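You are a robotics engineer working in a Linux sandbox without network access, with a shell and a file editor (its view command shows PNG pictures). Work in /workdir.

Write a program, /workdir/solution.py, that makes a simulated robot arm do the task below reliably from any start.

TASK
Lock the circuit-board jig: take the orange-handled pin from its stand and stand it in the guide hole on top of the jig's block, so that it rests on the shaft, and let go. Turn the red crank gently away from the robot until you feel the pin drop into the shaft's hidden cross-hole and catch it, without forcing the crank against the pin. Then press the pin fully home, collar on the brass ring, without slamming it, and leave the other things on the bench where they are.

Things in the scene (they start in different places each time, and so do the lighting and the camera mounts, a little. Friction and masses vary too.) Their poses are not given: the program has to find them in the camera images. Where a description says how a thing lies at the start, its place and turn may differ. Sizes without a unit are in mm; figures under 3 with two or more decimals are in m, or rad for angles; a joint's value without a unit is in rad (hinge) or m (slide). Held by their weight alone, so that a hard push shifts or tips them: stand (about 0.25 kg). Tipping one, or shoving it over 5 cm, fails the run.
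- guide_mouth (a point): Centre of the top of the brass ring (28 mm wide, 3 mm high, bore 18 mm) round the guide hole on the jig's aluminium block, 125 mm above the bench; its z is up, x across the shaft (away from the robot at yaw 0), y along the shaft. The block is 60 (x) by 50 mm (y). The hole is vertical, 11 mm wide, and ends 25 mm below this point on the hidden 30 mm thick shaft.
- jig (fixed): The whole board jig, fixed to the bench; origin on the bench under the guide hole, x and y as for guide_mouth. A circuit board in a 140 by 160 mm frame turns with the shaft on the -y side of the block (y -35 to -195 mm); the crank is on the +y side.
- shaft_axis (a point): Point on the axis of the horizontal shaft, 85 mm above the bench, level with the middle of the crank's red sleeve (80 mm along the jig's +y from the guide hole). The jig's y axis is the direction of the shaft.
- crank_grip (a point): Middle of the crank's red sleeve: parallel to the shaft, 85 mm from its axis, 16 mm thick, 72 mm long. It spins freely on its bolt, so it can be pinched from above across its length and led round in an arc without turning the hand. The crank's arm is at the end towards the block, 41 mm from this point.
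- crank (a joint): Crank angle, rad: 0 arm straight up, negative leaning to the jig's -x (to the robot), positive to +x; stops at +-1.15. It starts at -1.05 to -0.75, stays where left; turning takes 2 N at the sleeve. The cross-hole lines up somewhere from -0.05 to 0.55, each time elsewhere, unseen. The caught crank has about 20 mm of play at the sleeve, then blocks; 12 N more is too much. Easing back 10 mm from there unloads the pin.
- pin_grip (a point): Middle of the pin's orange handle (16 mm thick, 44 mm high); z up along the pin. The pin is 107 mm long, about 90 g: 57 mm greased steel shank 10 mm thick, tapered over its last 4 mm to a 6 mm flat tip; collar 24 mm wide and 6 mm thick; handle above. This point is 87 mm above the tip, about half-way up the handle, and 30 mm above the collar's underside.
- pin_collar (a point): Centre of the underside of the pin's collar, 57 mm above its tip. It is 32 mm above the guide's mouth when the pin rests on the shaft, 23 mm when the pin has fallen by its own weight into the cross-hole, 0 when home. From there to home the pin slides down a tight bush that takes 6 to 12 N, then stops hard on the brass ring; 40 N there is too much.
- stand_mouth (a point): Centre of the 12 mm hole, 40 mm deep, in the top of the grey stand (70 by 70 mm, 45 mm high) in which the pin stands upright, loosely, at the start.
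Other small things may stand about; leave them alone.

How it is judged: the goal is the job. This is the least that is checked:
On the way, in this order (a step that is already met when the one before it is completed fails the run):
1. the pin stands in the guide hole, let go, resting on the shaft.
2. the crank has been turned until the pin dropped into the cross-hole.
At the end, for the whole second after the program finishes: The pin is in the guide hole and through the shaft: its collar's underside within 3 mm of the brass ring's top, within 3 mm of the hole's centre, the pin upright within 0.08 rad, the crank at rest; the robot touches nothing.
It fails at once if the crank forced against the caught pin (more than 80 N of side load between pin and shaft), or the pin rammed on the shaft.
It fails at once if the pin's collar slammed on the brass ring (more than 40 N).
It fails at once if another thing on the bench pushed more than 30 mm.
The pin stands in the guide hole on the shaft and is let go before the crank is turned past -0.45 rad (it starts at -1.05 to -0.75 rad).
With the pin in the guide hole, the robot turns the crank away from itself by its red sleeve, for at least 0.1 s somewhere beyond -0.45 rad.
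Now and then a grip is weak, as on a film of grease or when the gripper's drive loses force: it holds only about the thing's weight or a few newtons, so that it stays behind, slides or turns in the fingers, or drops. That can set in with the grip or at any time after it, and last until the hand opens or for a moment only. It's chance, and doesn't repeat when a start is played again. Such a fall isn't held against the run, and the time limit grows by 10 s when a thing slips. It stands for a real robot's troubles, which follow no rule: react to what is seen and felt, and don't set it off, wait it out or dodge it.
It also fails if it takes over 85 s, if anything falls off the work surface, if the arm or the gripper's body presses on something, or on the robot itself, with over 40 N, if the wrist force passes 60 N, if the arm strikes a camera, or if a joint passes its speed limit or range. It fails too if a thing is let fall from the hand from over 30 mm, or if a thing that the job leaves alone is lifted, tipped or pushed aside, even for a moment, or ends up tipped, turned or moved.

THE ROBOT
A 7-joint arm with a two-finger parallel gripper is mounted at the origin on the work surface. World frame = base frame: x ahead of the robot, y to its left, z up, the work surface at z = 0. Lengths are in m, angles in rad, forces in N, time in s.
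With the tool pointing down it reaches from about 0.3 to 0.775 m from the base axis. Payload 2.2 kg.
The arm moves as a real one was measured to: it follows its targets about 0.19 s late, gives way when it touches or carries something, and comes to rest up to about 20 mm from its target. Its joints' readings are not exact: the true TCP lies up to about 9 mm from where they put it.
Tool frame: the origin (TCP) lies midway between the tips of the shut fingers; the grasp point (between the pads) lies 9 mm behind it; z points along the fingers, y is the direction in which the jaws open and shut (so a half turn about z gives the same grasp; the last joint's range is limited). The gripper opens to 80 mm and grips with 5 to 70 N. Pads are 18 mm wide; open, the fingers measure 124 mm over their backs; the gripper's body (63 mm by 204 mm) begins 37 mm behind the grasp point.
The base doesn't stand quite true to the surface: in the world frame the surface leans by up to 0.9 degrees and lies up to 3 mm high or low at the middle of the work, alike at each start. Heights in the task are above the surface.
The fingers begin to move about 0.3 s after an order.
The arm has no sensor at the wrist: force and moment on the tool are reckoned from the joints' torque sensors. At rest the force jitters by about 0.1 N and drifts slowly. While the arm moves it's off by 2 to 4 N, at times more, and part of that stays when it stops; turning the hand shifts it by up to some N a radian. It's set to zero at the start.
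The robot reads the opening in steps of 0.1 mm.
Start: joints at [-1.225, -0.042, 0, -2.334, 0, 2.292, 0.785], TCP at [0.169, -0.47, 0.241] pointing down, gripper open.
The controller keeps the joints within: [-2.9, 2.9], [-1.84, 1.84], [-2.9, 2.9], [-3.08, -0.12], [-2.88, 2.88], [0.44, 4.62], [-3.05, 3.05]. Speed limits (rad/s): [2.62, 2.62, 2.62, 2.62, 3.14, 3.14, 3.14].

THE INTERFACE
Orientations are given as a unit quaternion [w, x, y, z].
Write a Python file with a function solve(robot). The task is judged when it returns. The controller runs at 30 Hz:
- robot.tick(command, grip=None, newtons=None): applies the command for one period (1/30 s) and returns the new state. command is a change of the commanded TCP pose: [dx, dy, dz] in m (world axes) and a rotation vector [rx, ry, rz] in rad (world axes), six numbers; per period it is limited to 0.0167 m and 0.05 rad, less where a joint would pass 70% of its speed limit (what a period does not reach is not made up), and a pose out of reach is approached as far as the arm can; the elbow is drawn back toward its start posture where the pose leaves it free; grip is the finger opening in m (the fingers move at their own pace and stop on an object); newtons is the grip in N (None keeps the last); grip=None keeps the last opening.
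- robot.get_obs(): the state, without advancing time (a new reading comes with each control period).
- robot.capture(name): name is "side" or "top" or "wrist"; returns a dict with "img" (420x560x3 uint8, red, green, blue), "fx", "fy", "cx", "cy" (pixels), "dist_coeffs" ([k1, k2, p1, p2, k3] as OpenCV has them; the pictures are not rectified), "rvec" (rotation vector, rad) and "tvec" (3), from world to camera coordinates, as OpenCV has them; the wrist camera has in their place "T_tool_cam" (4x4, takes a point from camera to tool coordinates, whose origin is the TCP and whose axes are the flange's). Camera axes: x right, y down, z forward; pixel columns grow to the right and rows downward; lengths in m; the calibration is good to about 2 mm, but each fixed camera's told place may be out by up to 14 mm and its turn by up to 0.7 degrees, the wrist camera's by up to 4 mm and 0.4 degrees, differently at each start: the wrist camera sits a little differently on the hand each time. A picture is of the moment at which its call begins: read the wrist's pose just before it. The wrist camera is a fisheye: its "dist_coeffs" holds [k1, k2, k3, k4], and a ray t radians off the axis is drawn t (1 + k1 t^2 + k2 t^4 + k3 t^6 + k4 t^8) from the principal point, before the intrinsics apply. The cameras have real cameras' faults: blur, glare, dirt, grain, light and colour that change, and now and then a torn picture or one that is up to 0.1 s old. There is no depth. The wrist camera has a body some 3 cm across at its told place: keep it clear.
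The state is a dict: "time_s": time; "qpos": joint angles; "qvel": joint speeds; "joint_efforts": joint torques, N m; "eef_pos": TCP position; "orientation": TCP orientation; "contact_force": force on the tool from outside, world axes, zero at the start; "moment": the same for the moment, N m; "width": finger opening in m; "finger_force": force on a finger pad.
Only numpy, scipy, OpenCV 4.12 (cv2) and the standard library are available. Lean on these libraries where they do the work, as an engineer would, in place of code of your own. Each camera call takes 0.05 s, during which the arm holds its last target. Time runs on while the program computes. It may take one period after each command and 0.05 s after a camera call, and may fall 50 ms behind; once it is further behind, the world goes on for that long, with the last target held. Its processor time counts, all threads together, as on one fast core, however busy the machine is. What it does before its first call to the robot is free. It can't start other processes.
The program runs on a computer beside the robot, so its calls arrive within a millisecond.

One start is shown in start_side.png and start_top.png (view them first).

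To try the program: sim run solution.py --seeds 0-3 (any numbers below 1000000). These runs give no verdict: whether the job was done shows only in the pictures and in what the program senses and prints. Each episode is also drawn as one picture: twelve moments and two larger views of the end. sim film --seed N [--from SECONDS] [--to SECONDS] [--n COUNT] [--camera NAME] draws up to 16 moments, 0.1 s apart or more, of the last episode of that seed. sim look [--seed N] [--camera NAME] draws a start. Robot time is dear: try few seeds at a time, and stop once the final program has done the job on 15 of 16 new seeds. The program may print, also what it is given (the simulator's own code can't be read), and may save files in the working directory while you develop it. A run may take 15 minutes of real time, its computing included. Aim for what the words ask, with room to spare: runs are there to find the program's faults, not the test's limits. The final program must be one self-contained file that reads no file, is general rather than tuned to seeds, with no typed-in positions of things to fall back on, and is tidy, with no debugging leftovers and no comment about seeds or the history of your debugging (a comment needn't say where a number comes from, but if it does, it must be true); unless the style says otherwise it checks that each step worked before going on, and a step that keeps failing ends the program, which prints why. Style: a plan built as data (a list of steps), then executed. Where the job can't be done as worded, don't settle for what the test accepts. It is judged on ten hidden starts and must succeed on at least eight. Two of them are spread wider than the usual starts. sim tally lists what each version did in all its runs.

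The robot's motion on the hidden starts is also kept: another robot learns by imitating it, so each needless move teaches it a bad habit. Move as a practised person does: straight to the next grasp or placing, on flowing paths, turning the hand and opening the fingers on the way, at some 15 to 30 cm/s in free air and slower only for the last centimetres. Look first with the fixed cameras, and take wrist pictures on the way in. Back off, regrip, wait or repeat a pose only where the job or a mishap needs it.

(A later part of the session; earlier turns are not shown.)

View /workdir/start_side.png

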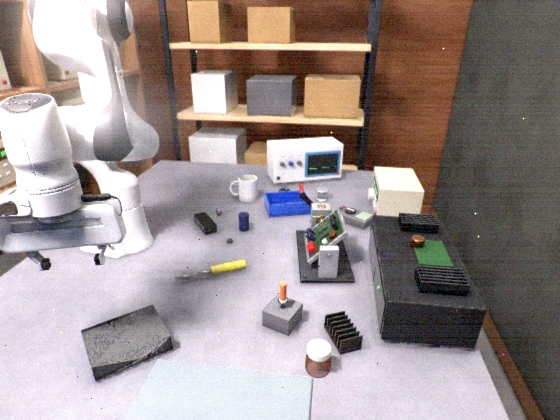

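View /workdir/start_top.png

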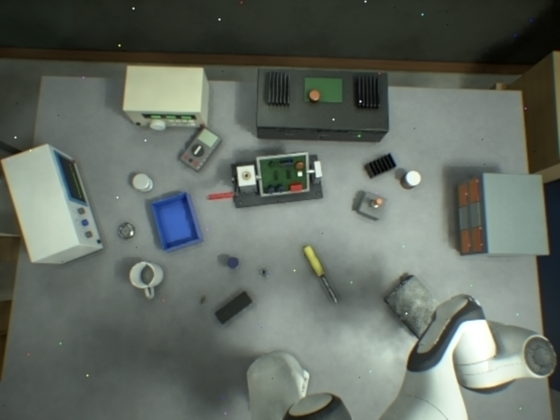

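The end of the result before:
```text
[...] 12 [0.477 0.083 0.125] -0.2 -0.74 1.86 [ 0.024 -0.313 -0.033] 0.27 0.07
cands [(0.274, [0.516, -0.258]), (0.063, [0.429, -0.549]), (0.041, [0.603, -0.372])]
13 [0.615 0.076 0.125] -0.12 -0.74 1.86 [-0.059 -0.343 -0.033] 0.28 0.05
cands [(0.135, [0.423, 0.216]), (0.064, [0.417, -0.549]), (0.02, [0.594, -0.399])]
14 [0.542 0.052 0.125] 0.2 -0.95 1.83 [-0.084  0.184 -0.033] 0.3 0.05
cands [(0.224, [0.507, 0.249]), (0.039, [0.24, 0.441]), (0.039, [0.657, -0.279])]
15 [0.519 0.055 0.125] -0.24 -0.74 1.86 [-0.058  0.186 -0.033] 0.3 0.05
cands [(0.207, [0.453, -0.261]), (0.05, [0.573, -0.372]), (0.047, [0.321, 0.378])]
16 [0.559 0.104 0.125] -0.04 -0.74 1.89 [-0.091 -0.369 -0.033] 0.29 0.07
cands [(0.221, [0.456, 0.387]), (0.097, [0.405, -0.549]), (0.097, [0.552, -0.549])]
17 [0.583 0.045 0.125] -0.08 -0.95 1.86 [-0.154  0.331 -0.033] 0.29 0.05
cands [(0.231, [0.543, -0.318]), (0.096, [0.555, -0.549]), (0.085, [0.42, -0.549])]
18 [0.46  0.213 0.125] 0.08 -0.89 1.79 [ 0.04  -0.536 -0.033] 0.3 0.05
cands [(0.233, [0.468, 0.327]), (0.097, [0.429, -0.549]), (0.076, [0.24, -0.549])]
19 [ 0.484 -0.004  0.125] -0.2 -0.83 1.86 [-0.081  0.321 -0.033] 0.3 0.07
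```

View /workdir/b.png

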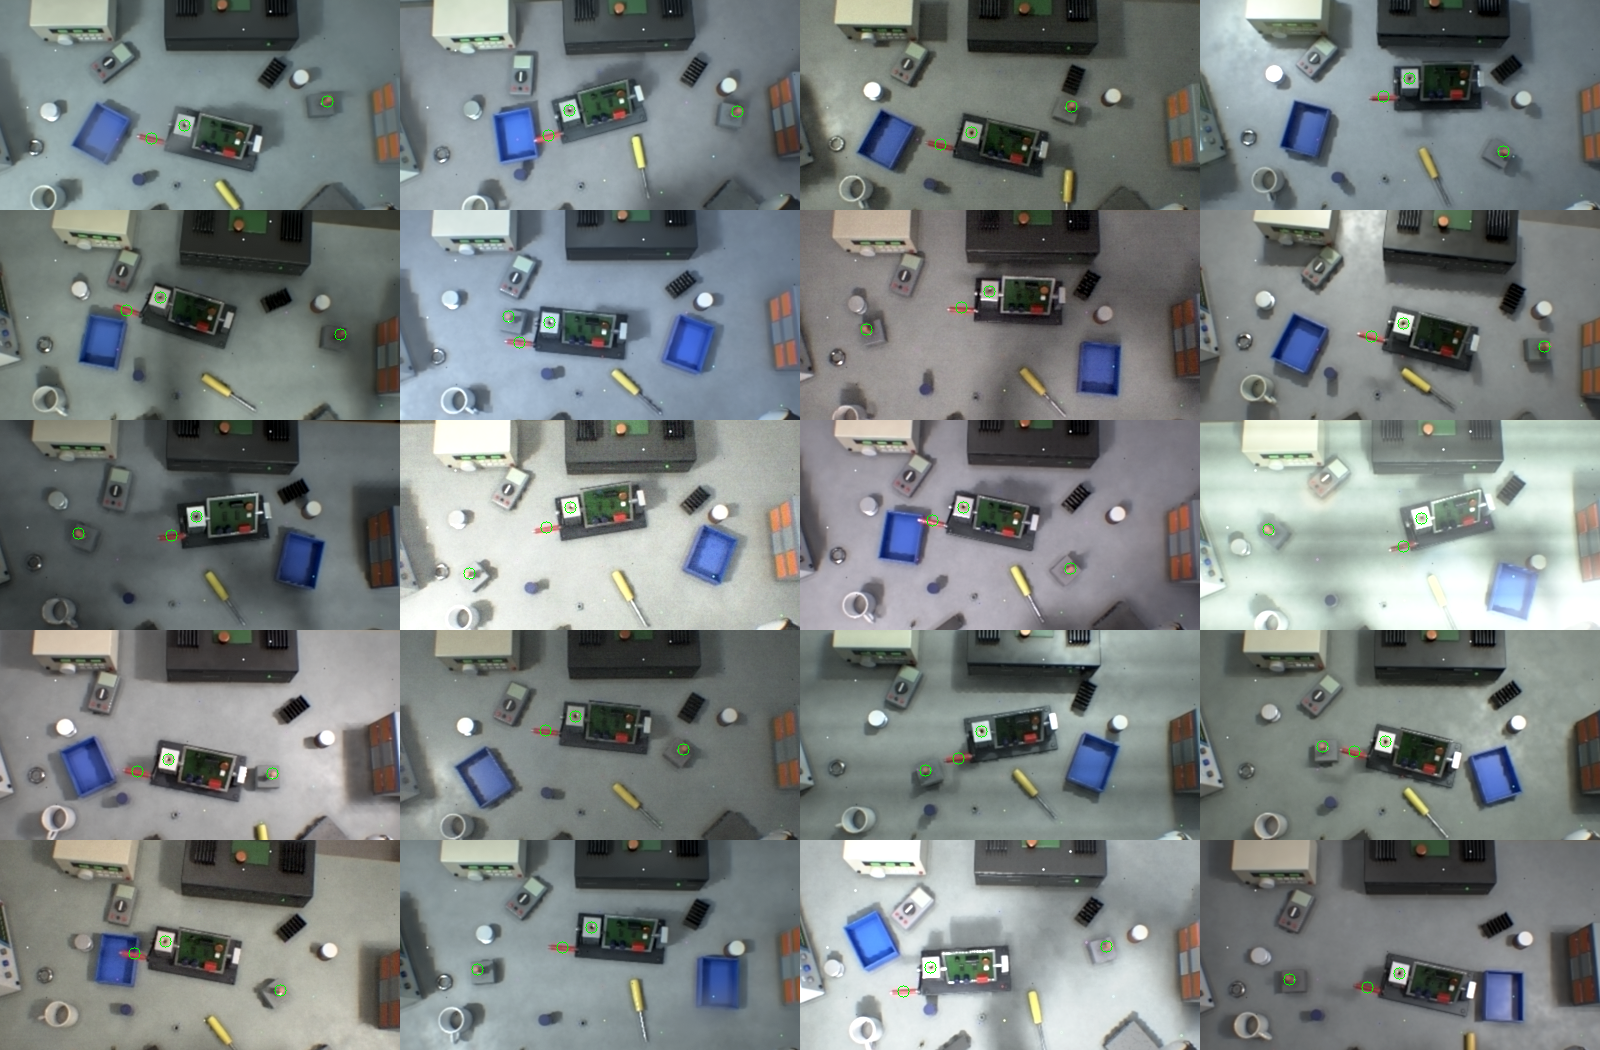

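```bash
cd /workdir; cat p_head.py > ex.py; cat >> ex.py <<'E'
import pickle
def down(yaw): return about_z(yaw)@np.diag([1.,-1,-1])
def solve(robot):
    top=View(robot.capture('top')); side=View(robot.capture('side'))
    j=find_jig(top); P=find_pin(top,side,j)[0]
    o=robot.get_obs(); S={'p':o['eef_pos'].copy(),'R':Rotation.from_quat(o['orientation'],scalar_first=True)}
    L=[];V=[]
    def tick(p,R,g=None):
        o=robot.tick(np.r_[p-S['p'],(R*S['R'].inv()).as_rotvec()],g); S['p']=p;S['R']=R; L.append((p,R.as_quat(scalar_first=True),o))
    def mv(p,yaw,T,w=1.0,g=None):
        p0,R0=S['p'],S['R']; rv=(Rotation.from_matrix(down(yaw))*R0.inv()).as_rotvec()
        n=int(T*30)
        for i in range(1,n+1+int(w*30)):
            s=min(i/n,1); s=s**3*(10-15*s+6*s*s); tick(p0+(p-p0)*s,Rotation.from_rotvec(rv*s)*R0,g)
        o=robot.get_obs(); V.append((o,robot.capture('wrist')))
        print(round(o['time_s'],1),p.round(4),'err',((o['eef_pos']-p)*1e3).round(1),((Rotation.from_quat(o['orientation'],scalar_first=True)*S['R'].inv()).as_rotvec()).round(3),o['contact_force'].round(1),o['qpos'].round(2))
    mv(P+[0,0,.12],0,2)
    mv(P+[0,0,.05],0,.8,g=.05)
    mv(P+[0,0,.18],0,.8,0)
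    m=j.mouth
    mv(m+[0,0,.13],1.57+j.yaw,2.2)
    mv(m+[0,0,.09],1.57+j.yaw,.8)
    mv(m+[0.02,0,.09],1.57+j.yaw,2,.5)
    mv(m+[0.0,0,.09],1.57+j.yaw,2,.5)
    mv(m+[0.0,0.02,.09],1.57+j.yaw,2,.5)
    mv(m+[0.0,0,.09],1.57+j.yaw,2,.5)
    mv(j.sleeve(j.crank)+[0,0,.06],1.57+j.yaw,1,.5)
    pickle.dump((L,V,j.__dict__,P),open('d/ex.pkl','wb'))
E
sim run ex.py --seeds 2; cat > v3.py <<'E'
import pickle,cv2,numpy as np
np.set_printoptions(suppress=True,linewidth=200)
L,V,j,P=pickle.load(open('d/ex.pkl','rb'))
I=[cv2.resize(V[i][1]['img'][110:330,130:410,::-1],None,fx=3,fy=3,interpolation=cv2.INTER_CUBIC) for i in (0,1,3,4,5,9)]
cv2.imwrite('a.png',np.vstack([np.hstack(I[i:i+2]) for i in range(0,6,2)]))
for p,q,o in L[::6]: print(round(o['time_s'],2),(p*1e3).round(1),(o['eef_pos']*1e3).round(1),o['contact_force'].round(1),(o['qpos']*1e3).round(0),o['width'])
E
python3 v3.py
```

View /workdir/a.png

```text
seed 2: ran (24.4 s, 0.4 s of it while the program computed)
  peaks (forces smoothed over 0.04 s; joint_speed as a share of its limit): {'wrist_N': 1.97, 'joint_speed': 0.23}
  printed:
    cands [(0.27, [0.573, -0.24]), (0.051, [0.588, -0.345]), (0.038, [0.309, -0.234])]
    3.5 [ 0.573 -0.24   0.212] err [-0.5 -1.  -3.9] [-0.014 -0.013 -0.009] [ 1.3  0.7 -0.3] [-0.59  0.34  0.21 -1.93 -0.1   2.27  0.46]
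    5.3 [ 0.573 -0.24   0.142] err [-1.4 -0.4 -4.8] [-0.001  0.014 -0.008] [2.7 2.6 2.7] [-0.49  0.45  0.1  -1.94 -0.07  2.37  0.45]
    6.2 [ 0.573 -0.24   0.272] err [  5.   -3.9 -15.4] [-0.014 -0.01  -0.01 ] [1.3 0.7 1.5] [-0.48  0.29  0.09 -1.86 -0.04  2.16  0.42]
    9.4 [0.4776 0.0711 0.255 ] err [ 4.1 -0.3 -2.4] [ 0.001  0.027 -0.01 ] [-1.3 -0.1 -1. ] [-0.03 -0.08  0.17 -2.34  0.02  2.23 -0.45]
    11.3 [0.4776 0.0711 0.215 ] err [-0.5  0.1 -0.2] [ 0.011  0.022 -0.01 ] [-2.   0.1 -1.1] [ 0.05 -0.04  0.1  -2.4   0.02  2.34 -0.45]
    13.8 [0.4976 0.0711 0.215 ] err [-5.4 -0.1 -0.5] [ 0.013  0.013 -0.013] [-3.3 -0.7 -0.1] [ 0.09  0.    0.05 -2.36  0.02  2.35 -0.45]
    16.4 [0.4776 0.0711 0.215 ] err [ 4.7  0.9 -3.5] [ 0.011  0.024 -0.009] [-2.7  2.3  1.1] [ 0.12 -0.02  0.03 -2.39  0.02  2.35 -0.45]
    18.9 [0.4776 0.0911 0.215 ] err [ 1.8 -1.7 -3.5] [0.011 0.024 0.015] [-2.5  2.3  0.8] [ 0.15 -0.02  0.03 -2.39  0.02  2.35 -0.43]
    21.5 [0.4776 0.0711 0.215 ] err [ 4.2  4.  -3.5] [ 0.011  0.024 -0.014] [-2.7  2.4 -1.6] [ 0.15 -0.02 -0.   -2.39  0.02  2.35 -0.43]
    23.1 [0.4376 0.1608 0.2081] err [ 3.9  0.  -3.1] [0.001 0.026 0.018] [-3.3 -1.3 -0.6] [ 0.26 -0.05  0.09 -2.45  0.02  2.37 -0.27]
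seed 2 drawn, picture: /workdir/pics/film_23_2.png
1 run
0.53 [ 169.3 -469.9  237.3] [ 169.3 -469.9  237.3] [ 0.1 -0.1  0.1] [-1225.   -33.     0. -2334.    -0.  2292.   785.] 0.080496
0.73 [ 174.6 -466.8  237. ] [ 169.3 -469.9  237.3] [-0.1 -0.1 -0. ] [-1225.   -33.     0. -2334.    -0.  2292.   785.] 0.080496
0.93 [ 198.2 -453.4  235.5] [ 175.4 -467.6  237.3] [-1.8 -1.6 -0.7] [-1219.   -33.     7. -2334.    -0.  2292.   785.] 0.080496
1.13 [ 244.3 -427.2  232.6] [ 202.6 -454.7  235.6] [-1.5 -4.4  1.9] [-1187.   -33.    36. -2338.    -0.  2292.   771.] 0.080496
1.33 [ 309.2 -390.2  228.5] [ 252.8 -425.9  232.9] [-0.9 -0.7 -0.5] [-1124.   -33.    89. -2344.    -0.  2292.   743.] 0.080496
1.53 [ 383.7 -347.8  223.9] [ 318.1 -382.5  230. ] [ 0.6 -0.9 -0. ] [-1035.   -25.   158. -2343.    -0.  2305.   702.] 0.080496
1.73 [ 456.3 -306.5  219.3] [ 388.6 -333.3  226.8] [-1.5  2.  -1.4] [ -936.    18.   227. -2301.    -4.  2311.   651.] 0.080496
1.93 [ 515.8 -272.6  215.6] [ 457.4 -292.3  224. ] [ 0.5  2.2 -0.1] [ -843.   104.   278. -2207.   -38.  2311.   602.] 0.080496
2.13 [ 554.5 -250.6  213.2] [ 515.3 -261.4  218.3] [-0.4  0.8 -0.4] [ -763.   205.   301. -2095.   -78.  2309.   554.] 0.080496
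2.33 [ 570.9 -241.2  212.1] [ 552.8 -242.6  212.4] [-0.7  1.8  1.5] [ -704.   286.   304. -1999.  -102.  2290.   513.] 0.080496
2.53 [ 573. -240.  212.] [ 570.  -235.5  209.6] [ 0.2  2.1 -2.4] [ -677.   328.   300. -1946.  -107.  2276.   488.] 0.080496
2.73 [ 573. -240.  212.] [ 572.5 -237.8  209.2] [ 0.6  1.  -0.6] [ -659.   336.   281. -1933.  -107.  2272.   476.] 0.080496
2.93 [ 573. -240.  212.] [ 572.3 -239.8  209.1] [ 0.4  1.5 -1.2] [ -641.   336.   261. -1931.  -107.  2272.   472.] 0.080496
3.13 [ 573. -240.  212.] [ 572.4 -240.3  208.7] [ 0.5  1.3 -1. ] [ -623.   336.   242. -1930.  -107.  2272.   470.] 0.080496
3.33 [ 573. -240.  212.] [ 572.4 -240.8  208.4] [ 0.9  1.  -0.5] [ -607.   336.   225. -1929.  -105.  2272.   467.] 0.080496
3.58 [ 573. -240.  212.] [ 572.6 -241.   208.1] [ 1.2  0.6 -0.2] [ -588.   336.   204. -1928.   -98.  2272.   462.] 0.080496
3.78 [ 573.  -240.   201.3] [ 572.6 -241.1  207.8] [1.2 0.8 0.2] [ -577.   336.   193. -1927.   -93.  2272.   459.] 0.080496
3.98 [ 573.  -240.   171.6] [ 571.1 -240.8  200.8] [1.  0.7 1.3] [ -562.   346.   177. -1927.   -91.  2272.   458.] 0.07128
4.18 [ 573.  -240.   146.5] [ 571.5 -240.3  174.5] [-0.8 -0.1  2.5] [ -546.   390.   159. -1933.   -91.  2312.   458.] 0.052416000000000004
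4.38 [ 573. -240.  142.] [ 571.7 -240.2  145.4] [3.3 1.  1. ] [ -533.   441.   143. -1936.   -91.  2360.   458.] 0.049968
4.58 [ 573. -240.  142.] [ 571.3 -240.5  137.9] [2.6 2.8 3.2] [ -523.   454.   133. -1936.   -91.  2371.   457.] 0.049968
4.78 [ 573. -240.  142.] [ 571.6 -240.3  137.7] [2.8 2.7 2.4] [ -515.   454.   125. -1936.   -87.  2373.   454.] 0.049968
4.98 [ 573. -240.  142.] [ 571.7 -240.3  137.5] [2.9 2.5 2.3] [ -507.   454.   116. -1936.   -82.  2373.   451.] 0.049968
5.18 [ 573. -240.  142.] [ 571.6 -240.4  137.3] [3.  2.6 2.3] [ -499.   454.   108. -1936.   -77.  2374.   448.] 0.049968
5.43 [ 573.  -240.   142.1] [ 571.6 -240.4  137.1] [2.7 2.8 2.8] [ -490.   454.    99. -1936.   -71.  2374.   444.] 0.049968
5.63 [ 573.  -240.   161.8] [ 571.8 -240.4  137.4] [2.3 2.5 2.2] [ -486.   453.    94. -1936.   -68.  2374.   442.] 0.049968
5.83 [ 573.  -240.   217.1] [ 576.1 -242.5  154.1] [0.2 0.9 0.4] [ -482.   430.    90. -1927.   -61.  2359.   437.] 0.049968
6.03 [ 573.  -240.   263.6] [ 579.  -244.5  208.5] [ 0.6  1.6 -1. ] [ -480.   355.    88. -1886.   -49.  2246.   429.] 0.049968
6.28 [ 573. -240.  272.] [ 576.8 -243.1  269.7] [ 1.4 -0.5  0.4] [ -473.   267.    84. -1852.   -38.  2137.   423.] 0.049968
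6.48 [ 572.  -236.9  271.8] [ 575.9 -242.3  273.6] [ 0.8 -1.  -1.5] [ -469.   259.    80. -1852.   -37.  2130.   421.] 0.049968
6.68 [ 567.7 -222.7  271.1] [ 576.  -239.5  271. ] [ 0.3 -0.9 -1. ] [ -463.   261.    78. -1854.   -36.  2130.   404.] 0.049968
6.88 [ 558.9 -194.1  269.5] [ 575.1 -226.5  265.9] [1.9 0.6 0.1] [ -445.   257.    78. -1871.   -34.  2130.   353.] 0.049968
7.08 [ 546.1 -152.4  267.2] [ 568.3 -196.5  262.5] [-1.3 -0.8 -1.1] [ -421.   222.    95. -1926.   -32.  2131.   264.] 0.049968
7.28 [ 530.7 -102.1  264.5] [ 557.4 -151.5  261.9] [-2.   0.5  0.9] [ -388.   158.   127. -2015.   -26.  2151.   141.] 0.049968
7.48 [514.5 -49.5 261.6] [541.9 -97.7 260.3] [-2.7  1.9 -1.5] [ -339.    86.   163. -2116.   -14.  2177.    -2.] 0.049968
7.68 [499.8  -1.4 259. ] [524.1 -43.  258. ] [-1.9  0.2 -1. ] [ -279.    19.   197. -2205.    -0.  2199.  -145.] 0.049968
7.88 [488.2  36.3 256.9] [507.    5.2 255.9] [-2.4  0.7 -0.9] [ -214.   -31.   222. -2272.    13.  2215.  -268.] 0.049968
8.08 [480.9  60.  255.6] [493.6  40.9 254.3] [-2.2  2.9  1.6] [ -156.   -63.   236. -2314.    21.  2225.  -361.] 0.049968
8.28 [477.9  69.9 255.1] [485.4  61.9 253.2] [-3.1  1.1 -0.1] [ -114.   -79.   239. -2335.    24.  2231.  -417.] 0.049968
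8.48 [477.6  71.1 255. ] [482.1  70.4 252.5] [-0.7  0.8 -0.3] [  -95.   -84.   238. -2342.    24.  2234.  -439.] 0.049968
8.68 [477.6  71.1 255. ] [481.7  71.  252.3] [-1.2  0.2 -0.7] [  -82.   -85.   227. -2344.    24.  2234.  -445.] 0.049968
8.88 [477.6  71.1 255. ] [481.8  70.2 252.5] [-1.  -0.1 -0.9] [  -68.   -85.   210. -2344.    24.  2234.  -447.] 0.049968
9.08 [477.6  71.1 255. ] [481.8  70.5 252.5] [-0.9  0.4 -0.9] [  -54.   -85.   196. -2344.    24.  2234.  -447.] 0.049968
9.28 [477.6  71.1 255. ] [481.7  70.7 252.6] [-1.  -0.3 -1. ] [  -40.   -85.   183. -2344.    24.  2234.  -447.] 0.049968
9.53 [477.6  71.1 255. ] [481.6  70.8 252.6] [-1.3 -0.4 -0.6] [  -25.   -85.   168. -2344.    24.  2234.  -447.] 0.049968
9.73 [477.6  71.1 248.9] [481.6  70.9 252.4] [-1.4 -0.2 -0.6] [  -17.   -85.   160. -2345.    24.  2236.  -447.] 0.049968
9.93 [477.6  71.1 231.9] [480.2  70.7 247.9] [-2.1 -0.2 -1.1] [   -7.   -85.   150. -2359.    24.  2256.  -447.] 0.049968
10.13 [477.6  71.1 217.6] [477.5  70.7 234. ] [-1.2 -0.  -1.4] [    3.   -72.   141. -2387.    24.  2301.  -447.] 0.049968
10.33 [477.6  71.1 215. ] [476.7  70.9 219. ] [-1.6  0.7 -1.7] [   12.   -47.   133. -2401.    24.  2337.  -447.] 0.049968
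10.53 [477.6  71.1 215. ] [477.   70.9 214.7] [-2.3  0.1 -1.4] [   20.   -37.   124. -2402.    24.  2344.  -447.] 0.049968
10.73 [477.6  71.1 215. ] [477.   71.1 214.7] [-2.1  0.4 -1.3] [   28.   -37.   116. -2402.    24.  2344.  -447.] 0.049968
10.93 [477.6  71.1 215. ] [477.   71.2 214.8] [-2.1  0.1 -1.4] [   35.   -37.   109. -2402.    24.  2344.  -447.] 0.049968
11.13 [477.6  71.1 215. ] [477.   71.2 214.8] [-1.9 -0.1 -1.3] [   42.   -37.   102. -2402.    24.  2344.  -447.] 0.049968
11.38 [477.6  71.1 215. ] [477.   71.2 214.8] [-1.9 -0.1 -1.2] [   50.   -37.    95. -2402.    24.  2344.  -447.] 0.049968
11.58 [477.8  71.1 215. ] [477.   71.2 214.8] [-1.8 -0.2 -1.4] [   54.   -37.    90. -2402.    24.  2344.  -447.] 0.049968
11.78 [479.   71.1 215. ] [477.1  71.2 214.8] [-1.7 -0.1 -1.1] [   59.   -37.    85. -2402.    24.  2345.  -447.] 0.049968
11.98 [481.3  71.1 215. ] [477.3  71.1 214.9] [-1.8 -0.1 -0.8] [   64.   -37.    80. -2402.    24.  2345.  -447.] 0.049968
12.18 [484.5  71.1 215. ] [477.6  70.9 215. ] [-1.6  0.1 -1.1] [   69.   -37.    75. -2402.    24.  2347.  -447.] 0.049968
12.38 [488.2  71.1 215. ] [478.5  70.6 215.2] [-1.7 -0.2 -1. ] [   73.   -36.    70. -2400.    24.  2348.  -447.] 0.049968
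12.58 [491.8  71.1 215. ] [481.7  70.6 215.5] [-1.9 -0.4 -1.5] [   76.   -29.    65. -2391.    23.  2348.  -447.] 0.049968
12.78 [494.7  71.1 215. ] [485.5  70.7 215.3] [-2.4 -0.2 -0.9] [   79.   -18.    61. -2380.    23.  2348.  -447.] 0.049968
12.98 [496.6  71.1 215. ] [488.8  70.7 214.9] [-2.9 -0.5 -0.6] [   82.    -9.    58. -2370.    22.  2348.  -447.] 0.049968
13.18 [497.5  71.1 215. ] [490.9  70.8 214.6] [-3.  -0.6 -0.5] [   85.    -3.    54. -2363.    22.  2348.  -447.] 0.049968
13.38 [497.6  71.1 215. ] [491.9  70.9 214.5] [-3.2 -0.7 -0.2] [   88.    -0.    51. -2360.    21.  2348.  -447.] 0.049968
13.58 [497.6  71.1 215. ] [492.1  70.9 214.5] [-3.3 -0.8 -0.2] [   90.     0.    49. -2359.    21.  2348.  -447.] 0.049968
13.78 [497.6  71.1 215. ] [492.1  70.9 214.5] [-3.1 -0.6 -0.3] [   93.     0.    46. -2359.    21.  2348.  -447.] 0.049968
14.03 [497.5  71.1 215. ] [492.1  70.9 214.5] [-3.1 -0.7 -0.5] [   95.     0.    44. -2359.    21.  2348.  -447.] 0.049968
14.23 [496.9  71.1 215. ] [492.1  70.9 214.5] [-3.1 -0.6 -0.1] [   97.     0.    42. -2359.    21.  2348.  -447.] 0.049968
14.43 [495.1  71.1 215. ] [492.1  71.  214.5] [-3.2 -0.5 -0.4] [   99.     0.    40. -2359.    21.  2348.  -447.] 0.049968
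14.63 [492.3  71.1 215. ] [492.1  71.3 214.5] [-2.8 -0.5 -0. ] [  101.     0.    39. -2359.    21.  2348.  -447.] 0.049968
14.83 [488.8  71.1 215. ] [492.   71.6 214.5] [-3.  -0.5 -0.5] [  103.     0.    37. -2359.    21.  2348.  -447.] 0.049968
15.03 [485.1  71.1 215. ] [491.5  72.  214.1] [-3.  -0.  -0.2] [  105.     0.    36. -2360.    21.  2348.  -447.] 0.049968
15.23 [481.8  71.1 215. ] [489.4  72.2 212.1] [-3.   0.2  0.3] [  107.     0.    35. -2365.    21.  2348.  -447.] 0.049968
15.43 [479.3  71.1 215. ] [487.   72.2 210.7] [-2.   1.   0.5] [  109.    -2.    34. -2371.    21.  2348.  -447.] 0.049968
15.63 [477.9  71.1 215. ] [484.6  72.2 210.9] [-2.7  1.9  1. ] [  111.    -8.    33. -2378.    21.  2348.  -447.] 0.049968
15.83 [477.6  71.1 215. ] [483.   72.1 211.3] [-2.7  2.   0.7] [  113.   -14.    31. -2384.    21.  2348.  -447.] 0.049968
16.03 [477.6  71.1 215. ] [482.3  72.  211.5] [-3.   2.2  1.3] [  114.   -16.    30. -2386.    21.  2348.  -447.] 0.049968
16.23 [477.6  71.1 215. ] [482.3  72.  211.5] [-2.8  2.2  1.4] [  115.   -16.    29. -2386.    21.  2348.  -447.] 0.049968
16.48 [477.6  71.1 215. ] [482.3  72.  211.5] [-2.9  2.3  1.3] [  117.   -16.    28. -2386.    21.  2348.  -447.] 0.049968
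16.68 [477.6  71.3 215. ] [482.3  72.  211.5] [-2.9  2.1  1. ] [  117.   -16.    27. -2386.    21.  2348.  -447.] 0.049968
16.88 [477.6  72.5 215. ] [482.2  72.3 211.5] [-3.   1.8  1.2] [  119.   -16.    26. -2386.    21.  2348.  -447.] 0.049968
17.08 [477.6  74.8 215. ] [482.1  73.4 211.5] [-3.   1.8  0.8] [  121.   -16.    26. -2386.    21.  2348.  -447.] 0.049968
17.28 [477.6  78.  215. ] [481.8  75.4 211.5] [-3.1  1.3  0.1] [  125.   -16.    26. -2386.    21.  2348.  -447.] 0.049968
17.48 [477.6  81.7 215. ] [481.3  78.  211.5] [-2.8  1.3 -1.1] [  130.   -16.    26. -2386.    21.  2348.  -447.] 0.049968
17.68 [477.6  85.3 215. ] [480.8  81.  211.5] [-2.6  1.1 -0.8] [  137.   -16.    26. -2386.    21.  2348.  -447.] 0.049968
17.88 [477.6  88.2 215. ] [480.3  84.  211.5] [-3.   1.1 -0.5] [  143.   -16.    26. -2386.    21.  2348.  -445.] 0.049968
18.08 [477.6  90.1 215. ] [479.9  86.6 211.5] [-2.4  1.   0.2] [  148.   -16.    26. -2386.    21.  2348.  -440.] 0.049968
18.28 [477.6  91.  215. ] [479.6  88.3 211.5] [-2.2  1.7  0.9] [  152.   -16.    26. -2386.    21.  2348.  -437.] 0.049968
18.48 [477.6  91.1 215. ] [479.4  89.  211.5] [-2.5  1.9  1. ] [  153.   -16.    26. -2386.    21.  2348.  -435.] 0.049968
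18.68 [477.6  91.1 215. ] [479.4  89.2 211.5] [-2.4  1.8  0.7] [  154.   -16.    26. -2386.    21.  2348.  -435.] 0.049968
18.88 [477.6  91.1 215. ] [479.4  89.3 211.5] [-2.5  2.   0.8] [  154.   -16.    26. -2386.    21.  2348.  -435.] 0.049968
19.13 [477.6  91.  215. ] [479.3  89.6 211.5] [-2.7  2.3  0.8] [  154.   -16.    26. -2386.    21.  2348.  -434.] 0.049968
19.33 [477.6  90.4 215. ] [479.3  89.6 211.5] [-2.6  2.2  0.7] [  155.   -16.    26. -2386.    21.  2348.  -434.] 0.049968
19.53 [477.6  88.6 215. ] [479.3  89.5 211.5] [-2.6  2.4  0.6] [  155.   -16.    26. -2386.    21.  2348.  -434.] 0.049968
19.73 [477.6  85.8 215. ] [479.6  88.  211.5] [-3.   2.1  0.6] [  155.   -16.    23. -2386.    21.  2348.  -434.] 0.049968
19.93 [477.6  82.3 215. ] [480.   85.7 211.5] [-2.4  2.7  0. ] [  155.   -16.    18. -2386.    21.  2348.  -434.] 0.049968
20.13 [477.6  78.6 215. ] [480.5  82.9 211.5] [-3.1  2.7 -1. ] [  155.   -16.    12. -2386.    21.  2348.  -434.] 0.049968
20.33 [477.6  75.3 215. ] [481.   80.1 211.5] [-3.2  2.4 -1.1] [  155.   -16.     6. -2386.    21.  2348.  -434.] 0.049968
20.53 [477.6  72.8 215. ] [481.4  77.7 211.5] [-2.6  2.  -1.7] [  155.   -16.     1. -2386.    21.  2348.  -434.] 0.049968
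20.73 [477.6  71.4 215. ] [481.6  76.  211.5] [-3.2  1.9 -1.9] [  155.   -16.    -2. -2386.    21.  2348.  -434.] 0.049968
20.93 [477.6  71.1 215. ] [481.8  75.2 211.5] [-2.7  2.3 -1.6] [  155.   -16.    -4. -2386.    21.  2348.  -434.] 0.049968
21.13 [477.6  71.1 215. ] [481.8  75.1 211.5] [-2.9  2.3 -1.6] [  155.   -16.    -4. -2386.    20.  2348.  -434.] 0.049968
21.33 [477.6  71.1 215. ] [481.8  75.1 211.5] [-2.9  2.4 -1.5] [  155.   -16.    -4. -2386.    20.  2348.  -434.] 0.049968
21.58 [477.5  71.1 215. ] [481.8  75.1 211.5] [-2.9  2.4 -1.7] [  155.   -16.    -4. -2386.    20.  2348.  -434.] 0.049968
21.78 [474.1  78.8 214.4] [481.7  75.  211.4] [-2.7  2.3 -1.5] [  155.   -16.    -4. -2386.    20.  2348.  -434.] 0.049968
21.98 [462.5 104.8 212.4] [478.6  79.4 210.4] [-1.6 -0.8 -1.4] [  157.   -19.     3. -2392.    20.  2348.  -434.] 0.049968
22.18 [448.  137.3 209.9] [467.8 105.5 208.1] [-2.5  2.5  0.3] [  184.   -29.    34. -2412.    20.  2356.  -391.] 0.049968
22.38 [439.  157.6 208.3] [452.3 141.2 205.9] [-0.9  0.9  0. ] [  228.   -41.    72. -2433.    20.  2366.  -315.] 0.049968
22.58 [437.6 160.8 208.1] [442.6 160.1 205. ] [-3.3 -1.2 -1.6] [  256.   -49.    88. -2445.    20.  2372.  -274.] 0.049968
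22.78 [437.6 160.8 208.1] [441.3 161.3 205. ] [-3.2 -1.7 -1.1] [  260.   -51.    88. -2448.    20.  2373.  -271.] 0.049968
22.98 [437.6 160.8 208.1] [441.4 161.1 205. ] [-3.  -1.2 -1.1] [  260.   -51.    88. -2448.    20.  2373.  -271.] 0.049968
```

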